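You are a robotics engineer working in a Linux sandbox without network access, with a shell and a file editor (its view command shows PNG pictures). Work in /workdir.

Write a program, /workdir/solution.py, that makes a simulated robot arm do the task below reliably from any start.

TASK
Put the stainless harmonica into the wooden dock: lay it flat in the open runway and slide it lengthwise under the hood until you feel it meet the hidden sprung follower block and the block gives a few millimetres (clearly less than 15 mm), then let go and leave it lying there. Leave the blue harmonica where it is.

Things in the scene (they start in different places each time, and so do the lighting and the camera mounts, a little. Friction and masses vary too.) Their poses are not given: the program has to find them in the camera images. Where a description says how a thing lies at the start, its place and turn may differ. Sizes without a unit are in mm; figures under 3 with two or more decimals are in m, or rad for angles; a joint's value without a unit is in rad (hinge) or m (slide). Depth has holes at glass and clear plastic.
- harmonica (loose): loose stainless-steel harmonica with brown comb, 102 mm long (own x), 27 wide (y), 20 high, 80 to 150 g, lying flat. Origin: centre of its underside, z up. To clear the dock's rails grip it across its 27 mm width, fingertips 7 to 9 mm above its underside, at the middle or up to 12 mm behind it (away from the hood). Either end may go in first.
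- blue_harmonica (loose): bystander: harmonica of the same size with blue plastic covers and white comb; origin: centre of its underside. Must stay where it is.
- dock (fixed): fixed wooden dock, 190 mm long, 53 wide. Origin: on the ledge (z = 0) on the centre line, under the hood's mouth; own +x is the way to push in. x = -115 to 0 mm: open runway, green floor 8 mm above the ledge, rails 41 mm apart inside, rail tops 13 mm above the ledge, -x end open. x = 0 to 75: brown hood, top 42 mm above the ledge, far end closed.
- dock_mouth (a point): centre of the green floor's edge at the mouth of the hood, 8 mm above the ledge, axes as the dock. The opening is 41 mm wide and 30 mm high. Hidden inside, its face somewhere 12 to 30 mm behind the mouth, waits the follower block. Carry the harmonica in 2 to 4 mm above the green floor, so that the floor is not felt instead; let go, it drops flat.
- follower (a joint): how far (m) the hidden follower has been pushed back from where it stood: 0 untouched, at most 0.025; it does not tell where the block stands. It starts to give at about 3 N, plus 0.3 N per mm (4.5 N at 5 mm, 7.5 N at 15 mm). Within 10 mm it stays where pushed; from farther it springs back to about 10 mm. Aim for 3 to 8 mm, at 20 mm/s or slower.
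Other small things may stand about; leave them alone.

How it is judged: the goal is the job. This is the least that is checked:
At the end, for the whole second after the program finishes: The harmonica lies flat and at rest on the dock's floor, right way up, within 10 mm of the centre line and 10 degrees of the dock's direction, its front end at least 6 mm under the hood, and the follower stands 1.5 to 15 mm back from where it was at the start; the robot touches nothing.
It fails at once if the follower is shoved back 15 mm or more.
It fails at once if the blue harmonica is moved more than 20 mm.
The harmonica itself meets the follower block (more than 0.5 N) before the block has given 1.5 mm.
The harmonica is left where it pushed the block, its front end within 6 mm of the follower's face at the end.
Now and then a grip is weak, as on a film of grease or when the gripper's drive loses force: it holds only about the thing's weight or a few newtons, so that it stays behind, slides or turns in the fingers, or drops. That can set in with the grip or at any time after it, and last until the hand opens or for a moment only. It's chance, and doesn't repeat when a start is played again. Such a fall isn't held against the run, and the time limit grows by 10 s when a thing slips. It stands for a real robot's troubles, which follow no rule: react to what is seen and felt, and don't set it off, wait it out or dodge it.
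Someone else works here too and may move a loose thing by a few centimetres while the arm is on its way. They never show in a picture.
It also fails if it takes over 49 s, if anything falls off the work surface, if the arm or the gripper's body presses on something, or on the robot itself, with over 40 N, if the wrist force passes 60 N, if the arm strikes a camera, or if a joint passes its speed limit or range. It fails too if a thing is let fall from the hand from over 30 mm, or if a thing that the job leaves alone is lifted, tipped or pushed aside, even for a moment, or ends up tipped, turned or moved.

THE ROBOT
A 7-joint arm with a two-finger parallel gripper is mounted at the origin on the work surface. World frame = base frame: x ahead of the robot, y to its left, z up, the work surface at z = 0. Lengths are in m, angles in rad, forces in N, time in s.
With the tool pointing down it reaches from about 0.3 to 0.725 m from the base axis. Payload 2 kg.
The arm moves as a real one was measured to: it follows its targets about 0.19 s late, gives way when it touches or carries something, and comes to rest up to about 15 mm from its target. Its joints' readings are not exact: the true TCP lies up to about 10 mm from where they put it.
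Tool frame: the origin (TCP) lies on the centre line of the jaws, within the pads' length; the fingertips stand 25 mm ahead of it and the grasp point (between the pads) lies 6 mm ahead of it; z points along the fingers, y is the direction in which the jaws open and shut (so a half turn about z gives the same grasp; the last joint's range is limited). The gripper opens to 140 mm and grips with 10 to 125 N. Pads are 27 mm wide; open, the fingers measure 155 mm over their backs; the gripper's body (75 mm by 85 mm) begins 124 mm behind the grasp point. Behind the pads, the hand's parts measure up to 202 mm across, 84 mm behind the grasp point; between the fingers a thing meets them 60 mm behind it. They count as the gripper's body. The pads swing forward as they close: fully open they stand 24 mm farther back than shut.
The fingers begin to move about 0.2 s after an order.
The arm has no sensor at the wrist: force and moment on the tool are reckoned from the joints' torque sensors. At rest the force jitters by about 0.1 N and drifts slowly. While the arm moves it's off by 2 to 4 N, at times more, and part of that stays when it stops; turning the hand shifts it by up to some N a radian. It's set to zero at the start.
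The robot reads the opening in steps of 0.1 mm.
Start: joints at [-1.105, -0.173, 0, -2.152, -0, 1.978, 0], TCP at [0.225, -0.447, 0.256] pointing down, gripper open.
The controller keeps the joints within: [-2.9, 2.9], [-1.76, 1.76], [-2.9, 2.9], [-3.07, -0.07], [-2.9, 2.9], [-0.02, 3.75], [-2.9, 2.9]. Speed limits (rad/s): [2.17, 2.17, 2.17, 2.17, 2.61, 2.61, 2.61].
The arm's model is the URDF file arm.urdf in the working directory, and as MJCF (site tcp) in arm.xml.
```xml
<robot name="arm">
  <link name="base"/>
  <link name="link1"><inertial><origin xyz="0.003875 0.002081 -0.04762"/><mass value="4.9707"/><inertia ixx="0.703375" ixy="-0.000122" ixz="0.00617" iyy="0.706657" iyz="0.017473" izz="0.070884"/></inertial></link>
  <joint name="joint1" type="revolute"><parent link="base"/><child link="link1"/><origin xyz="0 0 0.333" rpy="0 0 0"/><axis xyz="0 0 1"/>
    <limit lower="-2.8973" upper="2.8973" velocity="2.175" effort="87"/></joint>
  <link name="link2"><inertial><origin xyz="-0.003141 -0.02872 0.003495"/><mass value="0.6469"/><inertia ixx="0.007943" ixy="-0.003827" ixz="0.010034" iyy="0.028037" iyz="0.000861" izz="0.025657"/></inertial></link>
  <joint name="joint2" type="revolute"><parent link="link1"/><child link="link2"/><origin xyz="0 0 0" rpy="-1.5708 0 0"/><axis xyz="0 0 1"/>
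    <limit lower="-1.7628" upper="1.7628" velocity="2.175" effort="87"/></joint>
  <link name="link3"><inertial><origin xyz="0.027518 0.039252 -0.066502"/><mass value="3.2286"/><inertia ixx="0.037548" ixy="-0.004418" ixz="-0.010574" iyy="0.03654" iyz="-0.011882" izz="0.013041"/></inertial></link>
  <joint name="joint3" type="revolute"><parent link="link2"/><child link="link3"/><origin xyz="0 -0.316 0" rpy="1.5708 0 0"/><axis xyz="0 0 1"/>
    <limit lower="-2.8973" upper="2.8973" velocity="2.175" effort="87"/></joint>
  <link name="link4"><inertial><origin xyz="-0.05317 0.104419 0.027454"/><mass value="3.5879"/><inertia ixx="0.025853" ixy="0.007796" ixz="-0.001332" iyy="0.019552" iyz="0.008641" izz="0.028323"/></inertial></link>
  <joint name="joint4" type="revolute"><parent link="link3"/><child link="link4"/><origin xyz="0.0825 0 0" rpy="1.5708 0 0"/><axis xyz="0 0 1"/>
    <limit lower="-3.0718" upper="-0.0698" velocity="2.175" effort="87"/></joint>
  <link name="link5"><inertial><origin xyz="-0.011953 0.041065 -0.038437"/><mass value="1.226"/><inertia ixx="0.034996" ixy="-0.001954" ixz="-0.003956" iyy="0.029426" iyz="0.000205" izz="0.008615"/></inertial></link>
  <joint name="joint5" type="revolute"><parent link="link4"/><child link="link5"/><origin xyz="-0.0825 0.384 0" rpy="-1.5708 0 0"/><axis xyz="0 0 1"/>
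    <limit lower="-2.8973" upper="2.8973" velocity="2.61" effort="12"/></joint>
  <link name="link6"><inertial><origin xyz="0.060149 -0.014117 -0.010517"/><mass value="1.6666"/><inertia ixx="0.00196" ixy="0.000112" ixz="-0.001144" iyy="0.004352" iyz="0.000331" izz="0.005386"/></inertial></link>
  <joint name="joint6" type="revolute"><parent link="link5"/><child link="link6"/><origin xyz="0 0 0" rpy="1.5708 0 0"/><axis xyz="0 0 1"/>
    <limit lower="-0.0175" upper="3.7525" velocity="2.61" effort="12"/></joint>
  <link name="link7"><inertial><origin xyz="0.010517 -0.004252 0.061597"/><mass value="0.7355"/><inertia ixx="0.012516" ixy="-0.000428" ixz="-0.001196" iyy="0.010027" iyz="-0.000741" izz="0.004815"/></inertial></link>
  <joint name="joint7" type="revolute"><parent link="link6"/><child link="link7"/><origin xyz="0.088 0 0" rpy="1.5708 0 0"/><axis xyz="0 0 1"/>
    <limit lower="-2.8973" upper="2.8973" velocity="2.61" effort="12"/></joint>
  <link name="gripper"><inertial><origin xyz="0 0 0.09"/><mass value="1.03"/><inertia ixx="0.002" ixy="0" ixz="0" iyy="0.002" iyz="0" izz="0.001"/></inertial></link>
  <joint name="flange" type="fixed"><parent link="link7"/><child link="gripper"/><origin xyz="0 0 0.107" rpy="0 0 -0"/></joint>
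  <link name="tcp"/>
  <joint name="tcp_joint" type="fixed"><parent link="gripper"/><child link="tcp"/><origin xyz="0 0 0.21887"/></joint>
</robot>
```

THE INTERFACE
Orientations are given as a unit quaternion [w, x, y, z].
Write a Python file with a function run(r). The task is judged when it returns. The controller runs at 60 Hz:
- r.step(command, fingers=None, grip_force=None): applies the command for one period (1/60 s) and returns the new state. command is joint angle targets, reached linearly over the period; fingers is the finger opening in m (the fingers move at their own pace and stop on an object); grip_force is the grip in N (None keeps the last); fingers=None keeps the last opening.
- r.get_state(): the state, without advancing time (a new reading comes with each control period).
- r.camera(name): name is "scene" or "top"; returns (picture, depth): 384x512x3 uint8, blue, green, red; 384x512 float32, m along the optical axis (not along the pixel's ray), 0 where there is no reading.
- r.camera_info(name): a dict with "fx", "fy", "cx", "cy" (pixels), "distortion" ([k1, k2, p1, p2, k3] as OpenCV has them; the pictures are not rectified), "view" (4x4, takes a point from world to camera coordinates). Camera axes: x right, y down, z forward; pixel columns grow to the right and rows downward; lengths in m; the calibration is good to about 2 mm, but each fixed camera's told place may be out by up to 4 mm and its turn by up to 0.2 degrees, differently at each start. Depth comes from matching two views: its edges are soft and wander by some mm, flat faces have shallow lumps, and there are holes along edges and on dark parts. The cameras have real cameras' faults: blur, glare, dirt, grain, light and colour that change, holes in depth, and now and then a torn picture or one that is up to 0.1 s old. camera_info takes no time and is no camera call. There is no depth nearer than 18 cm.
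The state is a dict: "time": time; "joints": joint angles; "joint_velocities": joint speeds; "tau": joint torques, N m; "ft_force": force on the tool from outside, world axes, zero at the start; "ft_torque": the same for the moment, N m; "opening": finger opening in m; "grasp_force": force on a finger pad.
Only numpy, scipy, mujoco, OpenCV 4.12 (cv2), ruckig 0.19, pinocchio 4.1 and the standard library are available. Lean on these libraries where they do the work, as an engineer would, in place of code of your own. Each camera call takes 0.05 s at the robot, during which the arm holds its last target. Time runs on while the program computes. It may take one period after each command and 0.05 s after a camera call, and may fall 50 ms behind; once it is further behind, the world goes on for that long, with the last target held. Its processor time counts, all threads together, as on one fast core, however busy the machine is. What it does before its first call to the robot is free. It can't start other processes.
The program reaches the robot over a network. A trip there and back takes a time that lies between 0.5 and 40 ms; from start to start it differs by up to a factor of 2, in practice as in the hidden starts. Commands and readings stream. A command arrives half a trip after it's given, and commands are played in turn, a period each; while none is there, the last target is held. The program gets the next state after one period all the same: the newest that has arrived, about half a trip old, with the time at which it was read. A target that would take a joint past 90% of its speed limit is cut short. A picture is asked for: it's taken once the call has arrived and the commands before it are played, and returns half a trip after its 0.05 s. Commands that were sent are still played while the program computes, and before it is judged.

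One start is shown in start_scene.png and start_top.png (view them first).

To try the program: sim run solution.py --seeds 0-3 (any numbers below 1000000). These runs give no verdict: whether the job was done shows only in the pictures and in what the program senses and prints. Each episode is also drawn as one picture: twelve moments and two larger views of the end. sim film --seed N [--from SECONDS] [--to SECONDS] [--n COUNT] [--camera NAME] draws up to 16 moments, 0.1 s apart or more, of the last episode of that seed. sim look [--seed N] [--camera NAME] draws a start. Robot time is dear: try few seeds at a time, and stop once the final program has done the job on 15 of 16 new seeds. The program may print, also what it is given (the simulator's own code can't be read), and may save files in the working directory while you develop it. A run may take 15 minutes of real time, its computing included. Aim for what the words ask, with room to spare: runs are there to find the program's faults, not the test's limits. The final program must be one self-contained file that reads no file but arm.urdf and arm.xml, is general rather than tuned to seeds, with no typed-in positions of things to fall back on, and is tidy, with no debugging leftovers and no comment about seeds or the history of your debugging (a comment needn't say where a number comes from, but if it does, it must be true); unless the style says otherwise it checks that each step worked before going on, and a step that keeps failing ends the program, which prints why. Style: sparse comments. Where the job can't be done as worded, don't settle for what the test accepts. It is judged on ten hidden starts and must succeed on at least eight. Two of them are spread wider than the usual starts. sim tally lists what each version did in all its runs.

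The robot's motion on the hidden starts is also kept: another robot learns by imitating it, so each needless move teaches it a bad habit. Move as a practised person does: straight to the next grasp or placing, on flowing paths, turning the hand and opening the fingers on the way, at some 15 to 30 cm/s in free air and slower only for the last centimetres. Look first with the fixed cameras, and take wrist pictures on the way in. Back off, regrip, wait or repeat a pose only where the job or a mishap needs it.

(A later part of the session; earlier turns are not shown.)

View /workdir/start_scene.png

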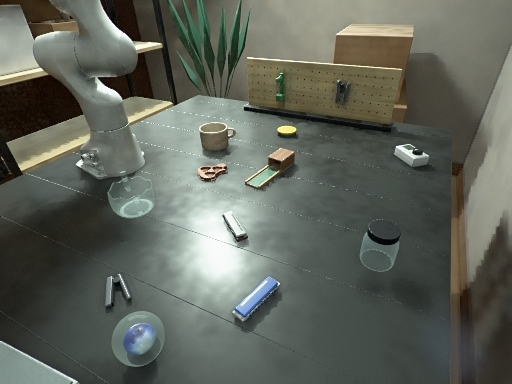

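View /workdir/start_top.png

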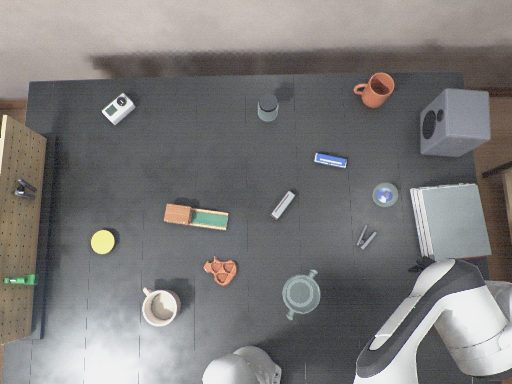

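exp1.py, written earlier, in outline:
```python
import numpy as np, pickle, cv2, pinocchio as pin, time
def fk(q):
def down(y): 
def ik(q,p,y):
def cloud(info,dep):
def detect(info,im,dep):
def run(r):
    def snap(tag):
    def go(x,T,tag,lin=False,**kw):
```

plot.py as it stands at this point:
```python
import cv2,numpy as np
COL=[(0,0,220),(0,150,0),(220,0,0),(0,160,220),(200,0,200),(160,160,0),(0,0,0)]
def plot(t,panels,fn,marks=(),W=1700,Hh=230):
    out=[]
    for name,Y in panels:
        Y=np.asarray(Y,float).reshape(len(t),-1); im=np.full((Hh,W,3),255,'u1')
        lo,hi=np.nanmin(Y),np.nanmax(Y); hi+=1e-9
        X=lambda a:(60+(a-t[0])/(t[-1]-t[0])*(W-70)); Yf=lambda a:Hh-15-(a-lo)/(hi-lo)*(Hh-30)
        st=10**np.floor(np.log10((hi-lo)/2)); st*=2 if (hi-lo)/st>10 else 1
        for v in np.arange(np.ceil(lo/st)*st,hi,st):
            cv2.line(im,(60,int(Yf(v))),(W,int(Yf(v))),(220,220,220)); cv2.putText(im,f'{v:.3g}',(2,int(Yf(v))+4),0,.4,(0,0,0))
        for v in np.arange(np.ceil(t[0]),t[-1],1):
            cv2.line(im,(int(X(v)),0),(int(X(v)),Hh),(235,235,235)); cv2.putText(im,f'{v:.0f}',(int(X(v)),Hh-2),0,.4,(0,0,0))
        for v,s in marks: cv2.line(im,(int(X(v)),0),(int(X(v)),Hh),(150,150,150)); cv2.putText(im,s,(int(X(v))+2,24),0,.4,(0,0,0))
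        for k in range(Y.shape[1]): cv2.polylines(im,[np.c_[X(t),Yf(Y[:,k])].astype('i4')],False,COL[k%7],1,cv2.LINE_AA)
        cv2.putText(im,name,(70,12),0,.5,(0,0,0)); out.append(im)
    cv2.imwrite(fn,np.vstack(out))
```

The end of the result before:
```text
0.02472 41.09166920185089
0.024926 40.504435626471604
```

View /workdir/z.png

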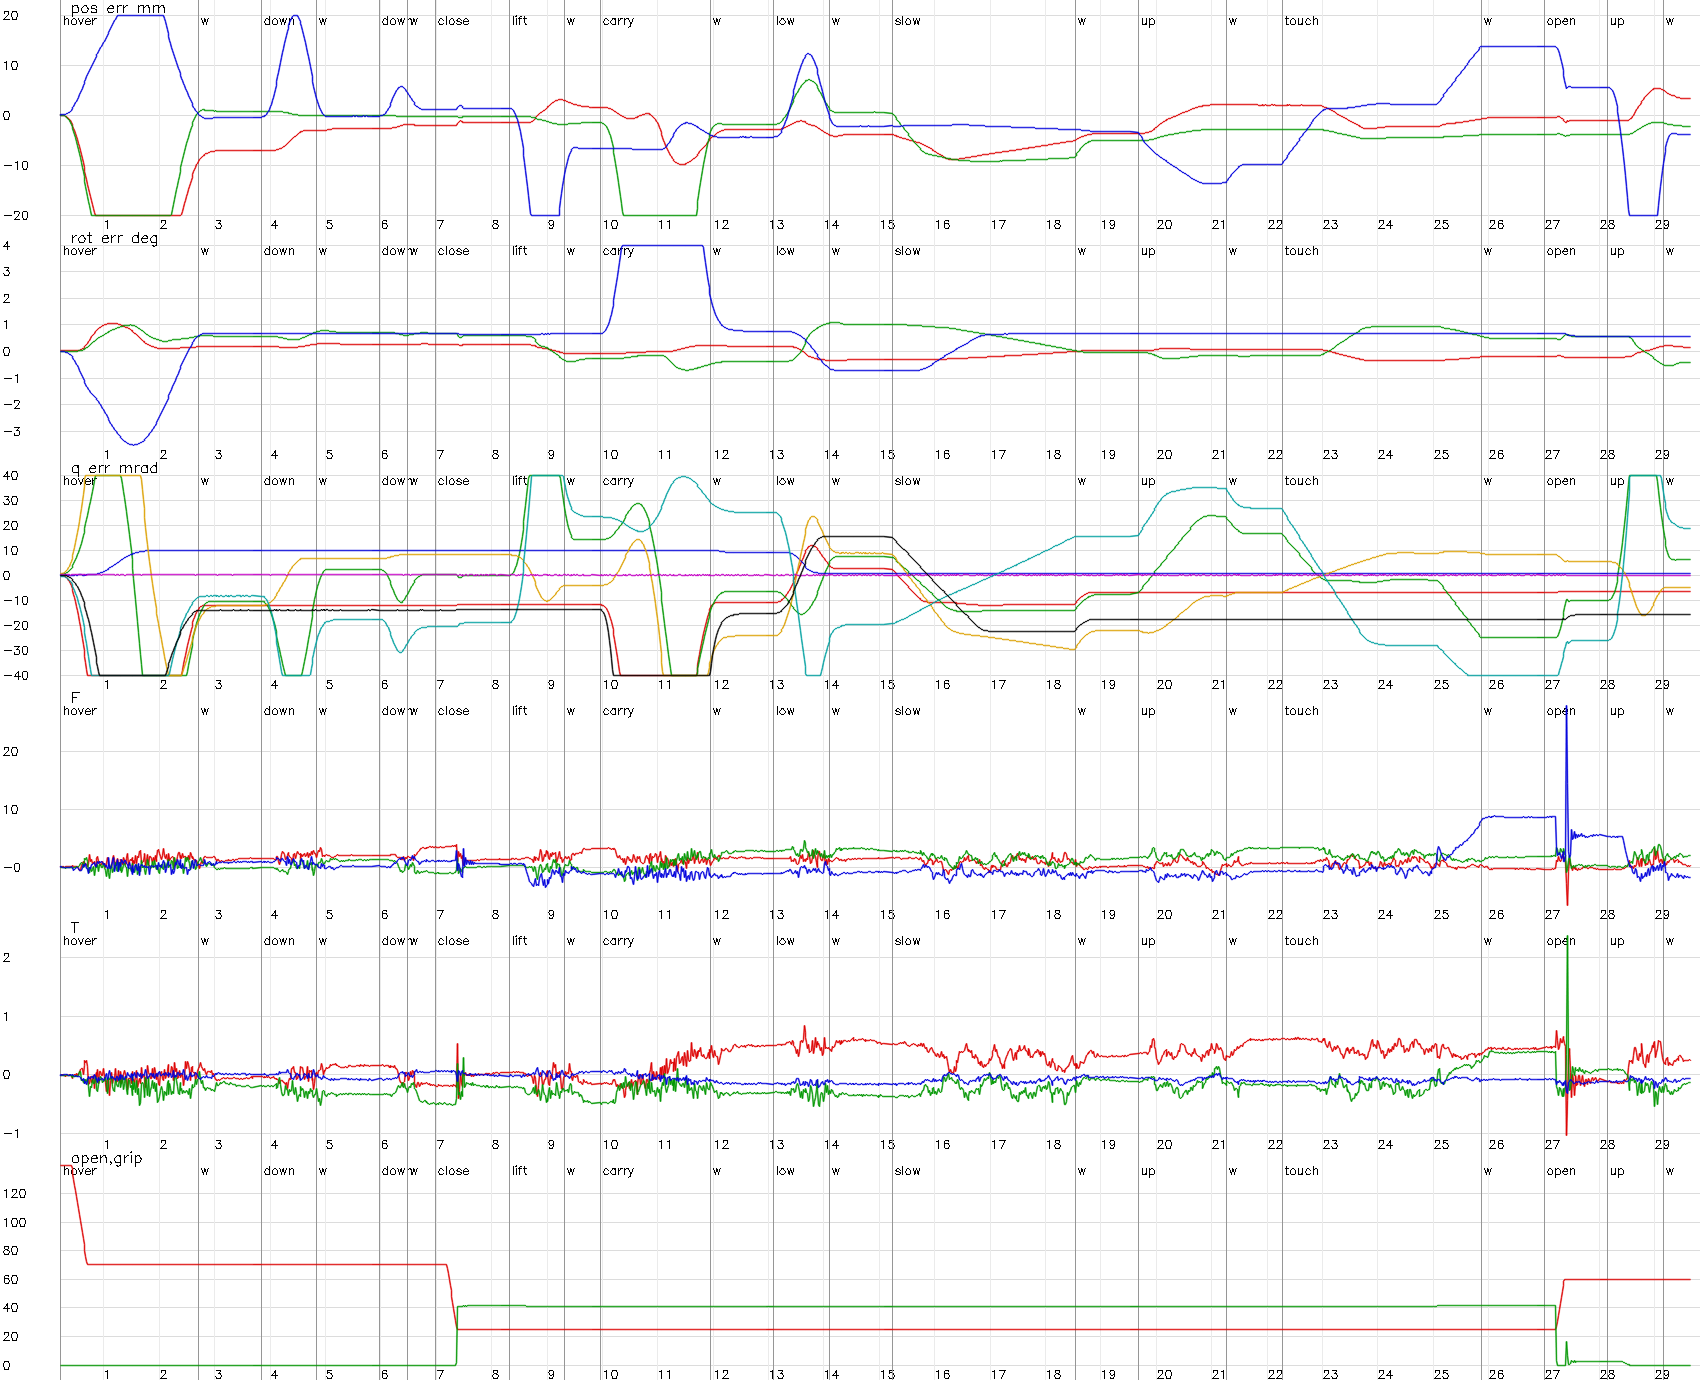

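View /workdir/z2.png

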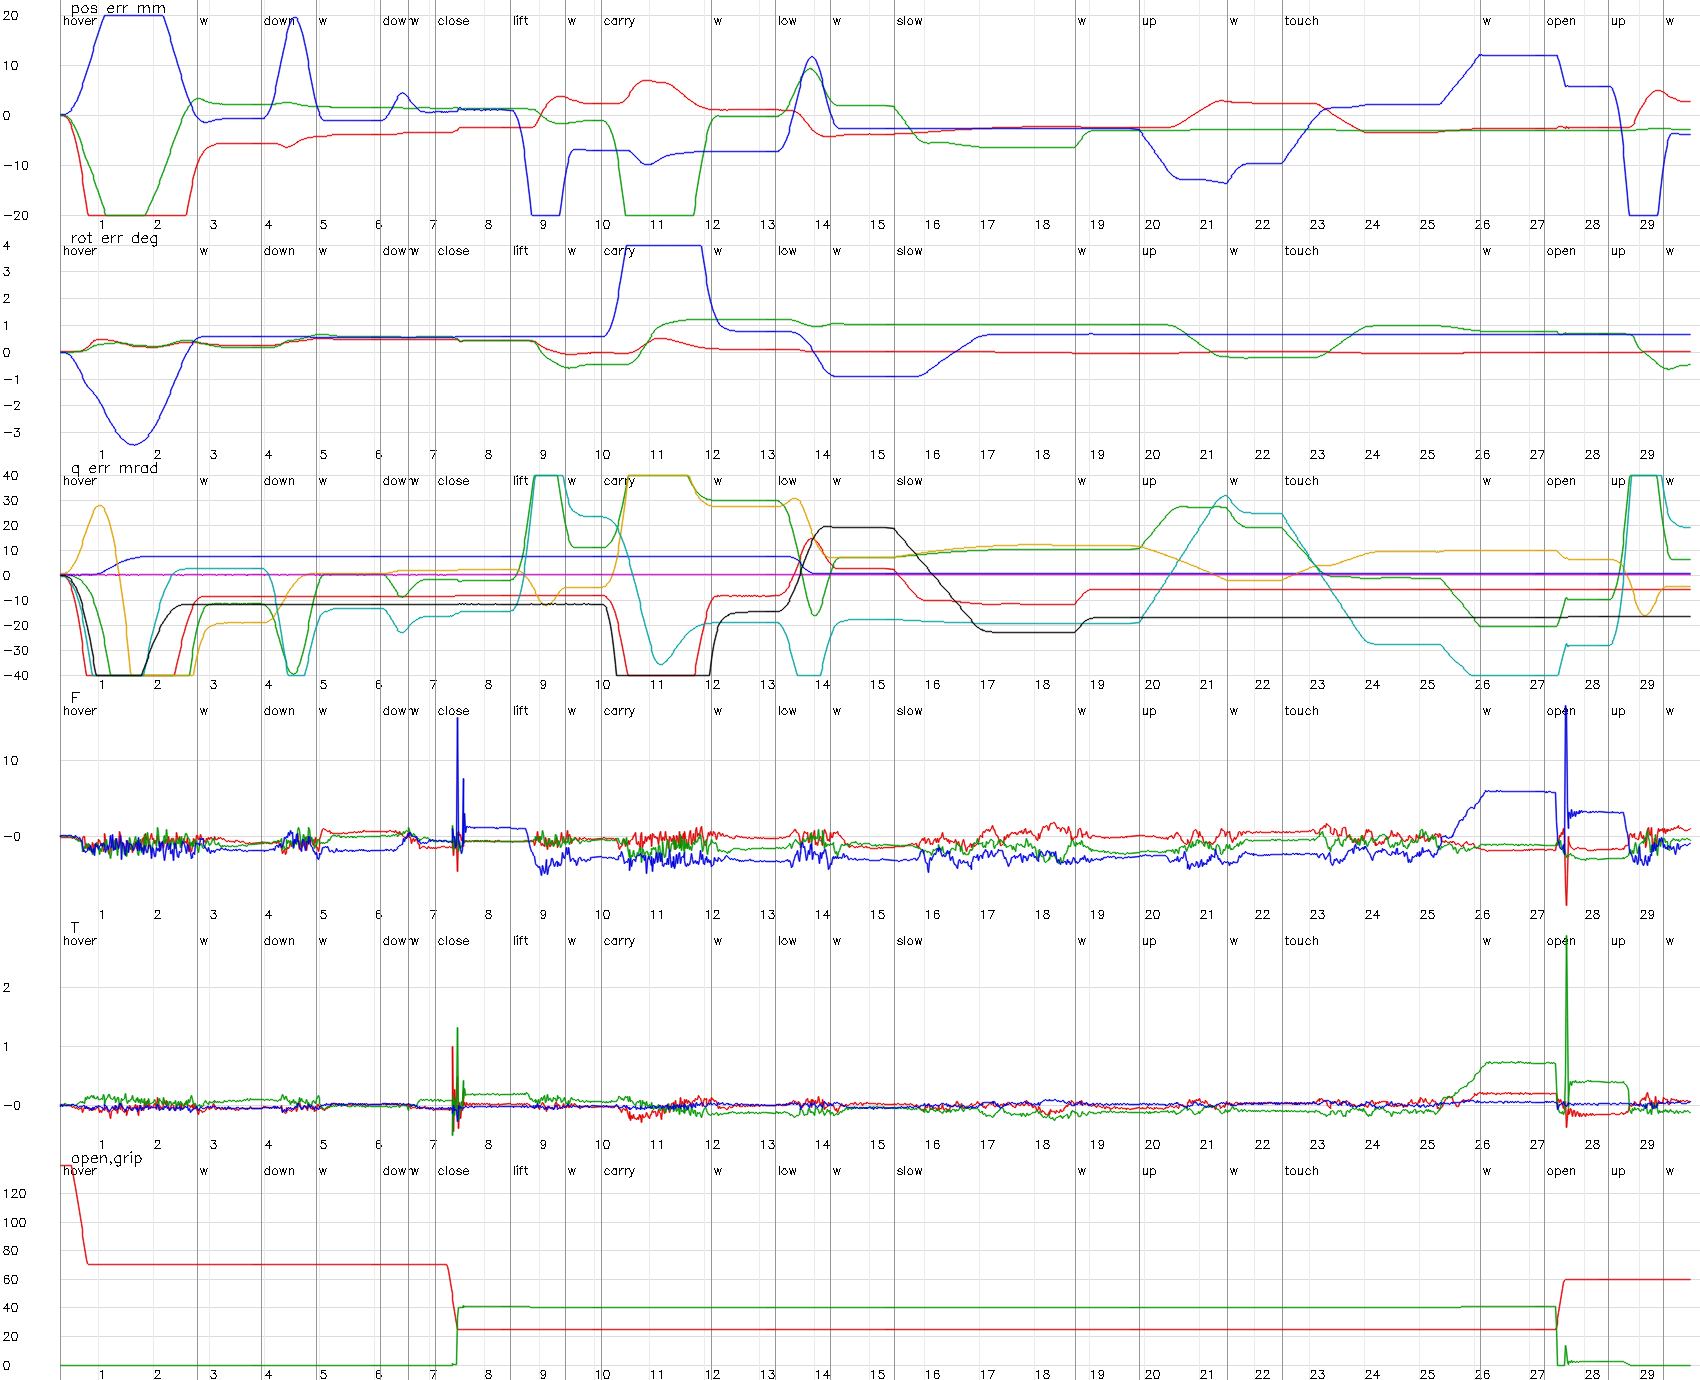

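```bash
cd /workdir; cat > ident.py <<'E'
import pickle,numpy as np,sys,pinocchio as pin,glob
from exp1 import M,D,F
from scipy.signal import savgol_filter
M.armature=np.array([.186,.12,.113,.0824,.0737,.0347,.0344])
for fn in sorted(glob.glob('data/e1_*.pkl')):
  d=pickle.load(open(fn,'rb')); L=d['log']
  t=np.array([l[3]['time'] for l in L]); Q=np.array([l[3]['joints'] for l in L]); C=np.array([l[1] for l in L]); V=np.array([l[3]['joint_velocities'] for l in L])
  print(fn,np.unique(np.round(np.diff(t),4),return_counts=True))
  A_=savgol_filter(V,7,2,deriv=1,delta=1/60,axis=0); V2=savgol_filter(Q,7,3,deriv=1,delta=1/60,axis=0)
  print('v noise',np.std(V-V2,0))
  for dl in (1,2,3,4,5,6):
    rows=[];b=[];jj=[]
    for i in range(8,len(L)-5):
        if t[i]>24.5 or abs(t[i+4]-t[i-7]-11/60)>.02: continue
        q=Q[i];v=V2[i];e=C[i-dl]-q; J=pin.computeFrameJacobian(M,D,q,F,pin.LOCAL_WORLD_ALIGNED)
        Jf=pin.computeFrameJacobian(M,D,q,M.getFrameId('gripper'),pin.LOCAL_WORLD_ALIGNED)
        tau=pin.rnea(M,D,q,v,A_[i]).copy()-pin.computeGeneralizedGravity(M,D,q)
        for j in range(7):
            if abs(v[j])<.008: continue
            r=np.zeros(33); r[j]=e[j]; r[7+j]=-v[j]; r[14+j]=-np.sign(v[j])
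            r[21]=(Jf[:3].T@Jf[:3]@e)[j]; r[22]=(Jf[3:].T@Jf[3:]@e)[j]; r[23]=-(Jf[:3].T@Jf[:3]@v)[j]; r[24]=-(Jf[3:].T@Jf[3:]@v)[j]
            r[25]=-J[2,j]*(t[i]>8.7); r[26+j]=1
            rows.append(r); b.append(tau[j]); jj.append(j)
    A=np.array(rows);b=np.array(b);jj=np.array(jj)
    fix={0:40,1:30,2:50,3:25,4:35,5:25,6:10}
    fr=[k for k in range(33) if k not in fix]; x=np.zeros(33); x[:7]=list(fix.values())
    x[fr]=np.linalg.lstsq(A[:,fr],b-A@x,rcond=None)[0]; res=A@x-b
    np.set_printoptions(precision=2,suppress=True,linewidth=200)
    print(dl,res.std().round(4),[res[jj==j].std().round(3) for j in (0,1,3,5,6)],'\n  Kd',x[7:14],'fc',x[14:21],'Kx',x[21:25],'w',x[25],x[26:])
E
python ident.py
```

```text
data/e1_0.481.pkl (array([0.0166, 0.0167, 0.15  , 0.1583]), array([ 559, 1123,    4,    5]))
v noise [0.00083202 0.00157546 0.00090508 0.00138202 0.00438683 0.00331633
 0.00115585]
1 0.1623 [np.float64(0.113), np.float64(0.191), np.float64(0.185), np.float64(0.141), np.float64(0.151)] 
  Kd [9.21 7.75 2.66 7.41 0.   4.16 1.95] fc [ 0.48  0.69  0.66  0.53 -0.    0.56  0.1 ] Kx [171.57   4.11  18.73   0.75] w 1.031627555300918 [-0.2   0.29 -0.3  -0.07  0.    0.06 -0.1 ]
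2 0.1348 [np.float64(0.084), np.float64(0.175), np.float64(0.142), np.float64(0.106), np.float64(0.125)] 
  Kd [8.4  7.58 3.61 7.09 0.   3.77 1.81] fc [ 0.52  0.75  0.67  0.58 -0.    0.57  0.12] Kx [215.9    6.92  23.2    1.17] w 1.1270831297992658 [-0.2   0.39 -0.29 -0.14  0.    0.03 -0.12]
3 0.1108 [np.float64(0.058), np.float64(0.166), np.float64(0.097), np.float64(0.075), np.float64(0.093)] 
  Kd [7.54 7.46 4.3  6.73 0.   3.36 1.67] fc [ 0.56  0.82  0.67  0.64 -0.    0.58  0.14] Kx [265.69  10.14  27.12   1.57] w 1.231152120639431 [-0.21  0.5  -0.25 -0.22  0.    0.   -0.14]
4 0.0963 [np.float64(0.054), np.float64(0.164), np.float64(0.057), np.float64(0.051), np.float64(0.055)] 
  Kd [6.63 7.39 4.65 6.32 0.   2.93 1.53] fc [0.61 0.89 0.64 0.7  0.   0.6  0.16] Kx [319.97  13.56  30.15   1.89] w 1.3420809632914226 [-0.22  0.63 -0.2  -0.3   0.   -0.03 -0.16]
5 0.1006 [np.float64(0.086), np.float64(0.174), np.float64(0.048), np.float64(0.041), np.float64(0.021)] 
  Kd [ 5.67  7.35  4.6   5.87 -0.    2.48  1.39] fc [0.66 0.97 0.6  0.77 0.   0.61 0.18] Kx [376.25  16.9   31.81   2.09] w 1.454297440320048 [-0.22  0.75 -0.13 -0.39  0.   -0.06 -0.18]
6 0.1259 [np.float64(0.137), np.float64(0.197), np.float64(0.086), np.float64(0.048), np.float64(0.049)] 
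  Kd [4.69 7.32 4.11 5.37 0.   2.02 1.24] fc [0.71 1.03 0.54 0.84 0.   0.63 0.2 ] Kx [429.52  19.96  31.44   2.15] w 1.5549578779129944 [-0.23  0.88 -0.05 -0.47  0.   -0.1  -0.2 ]
data/e1_0.580.pkl (array([0.02, 0.02, 0.17, 0.18, 0.18]), array([ 561, 1121,    7,    1,    1]))
v noise [0. 0. 0. 0. 0. 0. 0.]
1 0.172 [np.float64(0.102), np.float64(0.195), np.float64(0.245), np.float64(0.149), np.float64(0.153)] 
  Kd [10.93  9.67  4.08  7.4  -0.    4.    2.23] fc [0.49 0.71 0.86 0.62 0.   0.55 0.09] Kx [178.26   4.9   17.72   0.68] w 0.9047290671268609 [-0.16  0.46 -0.46 -0.04  0.    0.05 -0.09]
2 0.1452 [np.float64(0.078), np.float64(0.176), np.float64(0.201), np.float64(0.119), np.float64(0.129)] 
  Kd [9.94 9.22 4.88 7.15 0.   3.68 2.06] fc [ 0.52  0.78  0.84  0.65 -0.    0.57  0.11] Kx [214.96   7.24  21.73   1.07] w 1.0129183407651956 [-0.16  0.54 -0.41 -0.11  0.    0.04 -0.11]
3 0.1213 [np.float64(0.055), np.float64(0.162), np.float64(0.16), np.float64(0.091), np.float64(0.101)] 
  Kd [8.84 8.76 5.54 6.89 0.   3.34 1.88] fc [ 0.55  0.85  0.79  0.68 -0.    0.59  0.12] Kx [256.9    9.77  25.64   1.42] w 1.1257214620633502 [-0.17  0.65 -0.34 -0.18  0.    0.02 -0.12]
4 0.1038 [np.float64(0.044), np.float64(0.157), np.float64(0.123), np.float64(0.067), np.float64(0.069)] 
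  Kd [ 7.62  8.29  6.01  6.62 -0.    2.99  1.69] fc [ 0.6   0.94  0.71  0.72 -0.    0.6   0.14] Kx [304.46  12.37  29.27   1.71] w 1.2414893259967172 [-0.17  0.76 -0.25 -0.26  0.   -0.   -0.14]
5 0.0989 [np.float64(0.057), np.float64(0.164), np.float64(0.098), np.float64(0.051), np.float64(0.034)] 
  Kd [ 6.27  7.82  6.25  6.34 -0.    2.63  1.49] fc [0.65 1.03 0.61 0.75 0.   0.62 0.16] Kx [357.48  14.91  32.37   1.93] w 1.3577166937272676 [-0.17  0.9  -0.14 -0.36  0.   -0.02 -0.16]
6 0.1119 [np.float64(0.088), np.float64(0.187), np.float64(0.094), np.float64(0.049), np.float64(0.016)] 
  Kd [4.81 7.35 6.2  6.04 0.   2.26 1.28] fc [ 0.71  1.13  0.49  0.79 -0.    0.63  0.18] Kx [414.6   17.38  34.47   2.06] w 1.470125013777364 [-0.17  1.04 -0.01 -0.46  0.   -0.05 -0.18]
```

```bash
cd /workdir; cat > ident2.py <<'E'
import pickle,numpy as np,sys,pinocchio as pin,glob
from exp1 import M,D,F
from plot import plot
from scipy.signal import savgol_filter
M.armature=np.array([.186,.12,.113,.0824,.0737,.0347,.0344])
np.set_printoptions(precision=3,suppress=True,linewidth=200)
Kq=np.array([40,30,50,25,35,25,10.]);Kd=np.array([4,6,5,5,3,2,1.])
fn=sys.argv[1]
d=pickle.load(open(fn,'rb')); L=d['log']
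t=np.array([l[3]['time'] for l in L]); Q=np.array([l[3]['joints'] for l in L]); C=np.array([l[1] for l in L]); TAU=np.array([l[3]['tau'] for l in L])
V=savgol_filter(Q,7,3,deriv=1,delta=1/60,axis=0);A=savgol_filter(Q,9,3,deriv=2,delta=1/60,axis=0)
best=[]
for fr in('gripper','tcp','link7'):
 for kx in(300,400,500,750):
  for dl in(4.5,5,5.5,6,6.5):
    Cd=np.array([np.interp(np.arange(len(t))-dl,np.arange(len(t)),C[:,j]) for j in range(7)]).T
    R=[];G=[]
    for i in range(len(t)):
        J=pin.computeFrameJacobian(M,D,Q[i],M.getFrameId(fr),pin.LOCAL_WORLD_ALIGNED); Jt=pin.computeFrameJacobian(M,D,Q[i],F,pin.LOCAL_WORLD_ALIGNED)
        g=pin.computeGeneralizedGravity(M,D,Q[i]).copy();G.append(g)
        R.append((np.diag(Kq)+J.T@np.diag([kx]*3+[15]*3)@J)@(Cd[i]-Q[i])-(np.diag(Kd)+J.T@np.diag([37]*3+[2]*3)@J)@V[i]-pin.rnea(M,D,Q[i],V[i],A[i])+g-Jt[2]*1.2*(8.7<t[i]<25))
    R=np.array(R);G=np.array(G);sd=[];cs=[]
    for j in(0,1,3,5,6):
        m=(abs(V[:,j])>.008)&(t<24.5); X=np.c_[np.sign(V[m,j]),V[m,j],np.ones(m.sum())]; c=np.linalg.lstsq(X,R[m,j],rcond=None)[0]; sd.append(np.std(R[m,j]-X@c));cs.append(c)
    best.append((np.sum(sd),fr,kx,dl,np.array(sd),np.array(cs),R,G))
best.sort(key=lambda b:b[0])
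for b in best[:5]: print(*b[:5])
b=best[0];print(b[5]);R=b[6]
plot(t,[(f'j{j+1} fric, v*5',np.c_[np.clip(R[:,j],-2,2),np.clip(V[:,j]*10,-1,1)]) for j in (0,1,2,3,5,6)],'z.png')
E
python ident2.py data/e1_0.580.pkl;python ident2.py data/e1_0.481.pkl
```

View /workdir/z.png

```text
0.4294719357613935 gripper 400 5.5 [0.065 0.21  0.096 0.051 0.007]
0.4667540773046962 gripper 400 5 [0.057 0.226 0.11  0.048 0.027]
0.5127597459642571 gripper 400 6 [0.101 0.22  0.108 0.055 0.029]
0.5964710493155745 gripper 400 4.5 [0.09  0.263 0.142 0.047 0.055]
0.6435963797619705 gripper 400 6.5 [0.138 0.251 0.139 0.06  0.055]
[[ 0.707  0.982  0.183]
 [ 1.13   1.541 -1.094]
 [ 0.769  1.106  0.487]
 [ 0.608  0.504  0.05 ]
 [ 0.177  0.265  0.177]]
0.40402520555071125 gripper 400 5 [0.091 0.201 0.058 0.047 0.007]
0.4277404387404015 gripper 400 4.5 [0.063 0.222 0.062 0.047 0.033]
0.5094953436671024 gripper 400 5.5 [0.148 0.203 0.077 0.048 0.033]
0.6399840071100424 gripper 300 4.5 [0.125 0.253 0.151 0.077 0.033]
0.6611602962781872 gripper 400 6 [0.212 0.228 0.107 0.05  0.064]
[[ 0.695  1.108  0.243]
 [ 0.987  1.422 -0.905]
 [ 0.816  0.835  0.5  ]
 [ 0.581  0.534  0.079]
 [ 0.178  0.267  0.178]]
```

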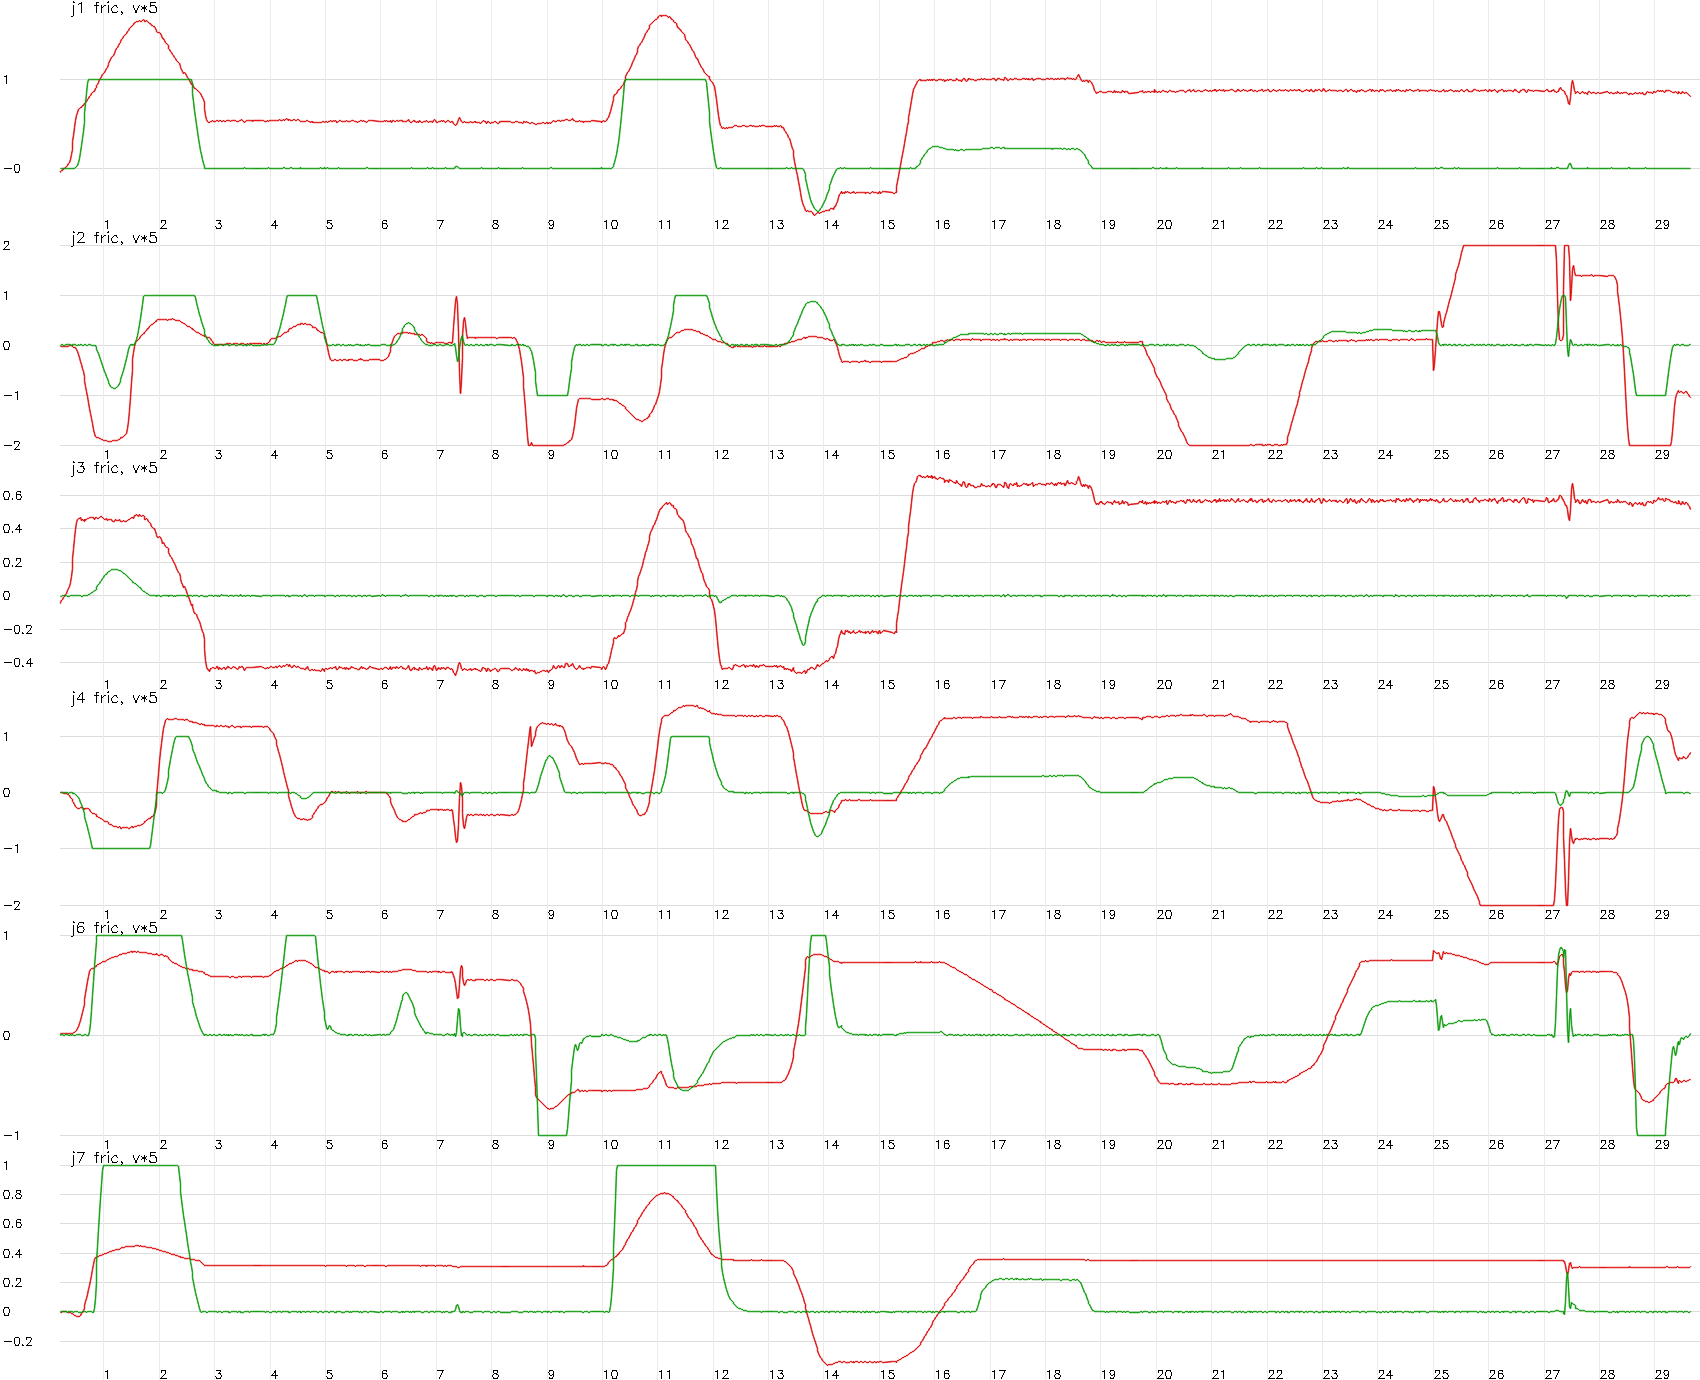

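```bash
cd /workdir; cat > p_arm.py <<'E'
"""Slide the stainless harmonica into the dock until the hidden follower has given a few mm."""
from collections import deque

import cv2
import numpy as np
import pinocchio as pin
import ruckig

cv2.setNumThreads(1)

MODEL = pin.buildModelFromUrdf("arm.urdf")
DATA = MODEL.createData()
TCP, FLANGE = MODEL.getFrameId("tcp"), MODEL.getFrameId("gripper")
DT = 1 / 60

# The arm's servo and joint friction, fitted to recorded motion.
K_JOINT = np.diag([40., 30, 50, 25, 35, 25, 10])
D_JOINT = np.diag([5., 7.4, 6, 6, 3.5, 2.5, 1.27])
K_FLANGE = np.diag([400.] * 3 + [15.] * 3)
D_FLANGE = np.diag([37.] * 3 + [2.] * 3)
FRICTION = np.array([.72, 1.05, .45, .8, .5, .58, .34])
BIAS = np.array([.1, -.95, 0, .5, 0, .06, 0])
DELAY = 5  # periods from a command to its effect on the readings


class Stop(Exception):
    """The job cannot go on."""


def wrap(angle, period=2 * np.pi):
    return (angle + period / 2) % period - period / 2


def pose(position=(0, 0, 0), yaw=0., pitch=0., roll=0.):
    T = np.eye(4)
    T[:3, :3] = pin.rpy.rpyToMatrix(float(roll), float(pitch), float(yaw))
    T[:3, 3] = position
    return T


def apply(T, points):
    return np.asarray(points) @ T[:3, :3].T + T[:3, 3]


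def heading(T):
    return np.arctan2(T[1, 0], T[0, 0])


TOOL_DOWN = pose(roll=np.pi)


def hand_pose(q):
    """The TCP's frame turned so that z is up and the jaws close along y."""
    pin.framesForwardKinematics(MODEL, DATA, q)
    return DATA.oMf[TCP].homogeneous @ TOOL_DOWN


def jacobian(q, frame=TCP):
    return pin.computeFrameJacobian(MODEL, DATA, q, frame, pin.LOCAL_WORLD_ALIGNED)


def solve_ik(q, target):
    """Joints near q for the hand pose; joints 3 and 5 keep their values."""
    q, free = q.copy(), [0, 1, 3, 5, 6]
    weight = np.array([1, 1, 1, .05, .05, .05])
    for _ in range(2):
        T = hand_pose(q)
        error = np.r_[target[:3, 3] - T[:3, 3], pin.log3(target[:3, :3] @ T[:3, :3].T)]
        J = jacobian(q)[:, free] * weight[:, None]
        q[free] += np.linalg.solve(J.T @ J + 1e-8 * np.eye(5), J.T @ (error * weight))
    return q


class Arm:
    """Follows a jerk-limited path (x, y, z, yaw), making up for the servo's lag and friction."""

    def __init__(self, r):
        self.r = r
        self.state = r.get_state()
        self.fingers = self.grip_force = None
        self.path, self.inp, self.out = ruckig.Ruckig(4, DT), ruckig.InputParameter(4), ruckig.OutputParameter(4)
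        sync = ruckig.Synchronization
        self.inp.per_dof_synchronization = [sync.Phase, sync.Phase, sync.No, sync.Phase]
        self.command = self.state["joints"].copy()
        self.commands = deque([self.command] * (DELAY + 2), DELAY + 2)
        self.readings = deque([self.state["joints"]] * 3, 3)
        self.friction, self.residual = np.zeros(7), np.zeros(7)
        self.feedback = True
        self.restart()

    def restart(self):
        """Drop the path and any force built up against an obstacle; hold where the hand is."""
        self.q_ref, self.v_ref = self.state["joints"].copy(), np.zeros(7)
        self.refs = deque([(self.q_ref, self.v_ref)] * (DELAY + 1), DELAY + 1)
        self.integral = np.zeros(7)
        T = self.hand
        self.inp.current_position = [*T[:3, 3], heading(T)]
        self.inp.current_velocity = self.inp.current_acceleration = [0.] * 4
        self.goal = np.array(self.inp.current_position)
        self.aim()

    @property
    def hand(self):
        return hand_pose(self.state["joints"])

    @property
    def ref(self):
        return np.array(self.inp.current_position)

    def aim(self, xy=None, z=None, yaw=None, speed=.28, climb=.2):
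        if xy is not None:
            self.goal[:2] = xy
        if z is not None:
            self.goal[2] = z
        if yaw is not None:
            self.goal[3] = yaw
        way = np.abs(self.goal - self.ref)[:2] + 1e-6
        share = way.max() / np.linalg.norm(way)
        self.inp.target_position = self.goal.tolist()
        self.inp.max_velocity = [speed * share, speed * share, climb, 1.4]
        self.inp.max_acceleration = [.8 * share, .8 * share, .8, 4.]
        self.inp.max_jerk = [5 * share, 5 * share, 6., 25.]
        self.resting = 0

    def tick(self):
        done = self.path.update(self.inp, self.out) == ruckig.Result.Finished
        self.out.pass_to_input(self.inp)
        self.resting = self.resting + 1 if done else 0
        ref = self.ref
        q_ref = solve_ik(self.q_ref, pose(ref[:3], ref[3]))
        v_ref = (q_ref - self.q_ref) / DT
        a_ref = np.clip((v_ref - self.v_ref) / DT, -5, 5)
        self.q_ref, self.v_ref = q_ref, v_ref
        self.refs.append((q_ref, v_ref))

        q = self.state["joints"]
        J = jacobian(q_ref, FLANGE)
        stiffness, damping = K_JOINT + J.T @ K_FLANGE @ J, D_JOINT + J.T @ D_FLANGE @ J
        due, due_speed = self.refs[0]
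        error = due - q
        # The delay is known only to about a period, so timing errors are left alone.
        error -= due_speed * np.clip(error @ due_speed / (due_speed @ due_speed + 1e-9), -DT, DT)
        error[[2, 4]] = 0
        error = np.sign(error) * np.maximum(np.abs(error) - 3e-4, 0) * self.feedback
        self.integral = np.clip(self.integral + 2.5 * DT * np.clip(error, -.004, .004), -.012, .012)
        urge = v_ref + .05 * a_ref + 3 * error
        self.friction += .4 * (.9 * FRICTION * np.clip(urge / .004, -1, 1) - self.friction)
        torque = self.inertial(q_ref, v_ref, a_ref) + damping @ v_ref + self.friction + BIAS
        self.command = q_ref + self.integral + .4 * error + np.linalg.solve(stiffness, torque)
        self.state = self.r.step(self.command, self.fingers, self.grip_force)

        self.commands.append(self.command)
        self.readings.append(self.state["joints"])
        a, b, c = self.readings
        v, acc = (c - a) / (2 * DT), (a - 2 * b + c) / DT ** 2
        load = stiffness @ (self.commands[0] - b) - damping @ v - self.inertial(b, v, acc)
        self.residual += .4 * (load - self.residual)

    @staticmethod
    def inertial(q, v, a):
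        return pin.rnea(MODEL, DATA, q, v, a) - pin.computeGeneralizedGravity(MODEL, DATA, q)

    def settled(self, tolerance=.0012):
        if self.resting <= DELAY:
            return False
        return np.linalg.norm(self.hand[:3, 3] - self.goal[:3]) < tolerance or self.resting > 35
E
cat > locsim.py <<'E'
import mujoco,numpy as np,pinocchio as pin
from collections import deque
import p_arm as A
class R:
    def __init__(s,dl=4.5,fs=1.,w=0,seed=0):
        s.m=mujoco.MjModel.from_xml_path('arm.xml'); s.m.opt.gravity[:]=0; s.m.opt.timestep=1/600; s.d=mujoco.MjData(s.m)
        rng=np.random.default_rng(seed)
        s.m.dof_frictionloss[:]=A.FRICTION*fs*rng.uniform(.9,1.1,7); s.m.dof_solimp[:,:2]=.9999; s.m.dof_solref[:,0]=.004;s.m.opt.noslip_iterations=5
        s.bias=A.BIAS+rng.normal(0,.15,7)*A.FRICTION
        s.d.qpos[:]=[-1.105,-.173,0,-2.152,0,1.978,0]; s.c=s.d.qpos.copy(); s.buf=deque([s.c]*int(dl*10),int(dl*10)); s.w=w; s.log=[]
    def get_state(s): return dict(time=s.d.time,joints=s.d.qpos+np.random.randn(7)*1e-5,ft_force=np.zeros(3))
    def step(s,c,*a):
        for i in range(10):
            s.buf.append(s.c+(c-s.c)*(i+1)/10); q=s.d.qpos.copy(); J=A.jacobian(q,A.FLANGE)
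            s.d.qfrc_applied[:]=(A.K_JOINT+J.T@A.K_FLANGE@J)@(s.buf[0]-q)-(A.D_JOINT+J.T@A.D_FLANGE@J)@s.d.qvel-s.bias-A.jacobian(q)[2]*s.w
            mujoco.mj_step(s.m,s.d)
        s.c=c.copy(); return s.get_state()
if __name__=='__main__':
  from plot import plot
  pan=[];N=720
  for k,(dl,fs) in enumerate([(4.5,1),(3.5,.8),(6,1.2)]):
    r=R(dl,fs,seed=k); a=A.Arm(r); L=[]; H=deque([a.ref]*5,5)
    def run(n):
        for i in range(n):
            a.tick(); H.append(a.ref); L.append(np.r_[(a.hand[:3,3]-H[0][:3])*1e3,(a.command-a.q_ref)*1e3])
    a.aim([.55,-.2],.07,-1.);run(150);a.aim([.554,-.203],.033,climb=.08);run(80);r.w=1.2
    a.aim(z=.08);run(15);a.aim([.55,.1],yaw=-1.7);run(115);a.aim([.552,.1],z=.044,climb=.06);run(70)
    a.aim([.56,.17],speed=.015);run(290)
    L=np.array(L);pan+=[('err',np.clip(L[:,:3],-5,5)),('ff',np.clip(L[:,3:],-60,60))]
  plot(np.arange(len(L))/60,pan,'z.png')
E
python locsim.py
```

View /workdir/z.png

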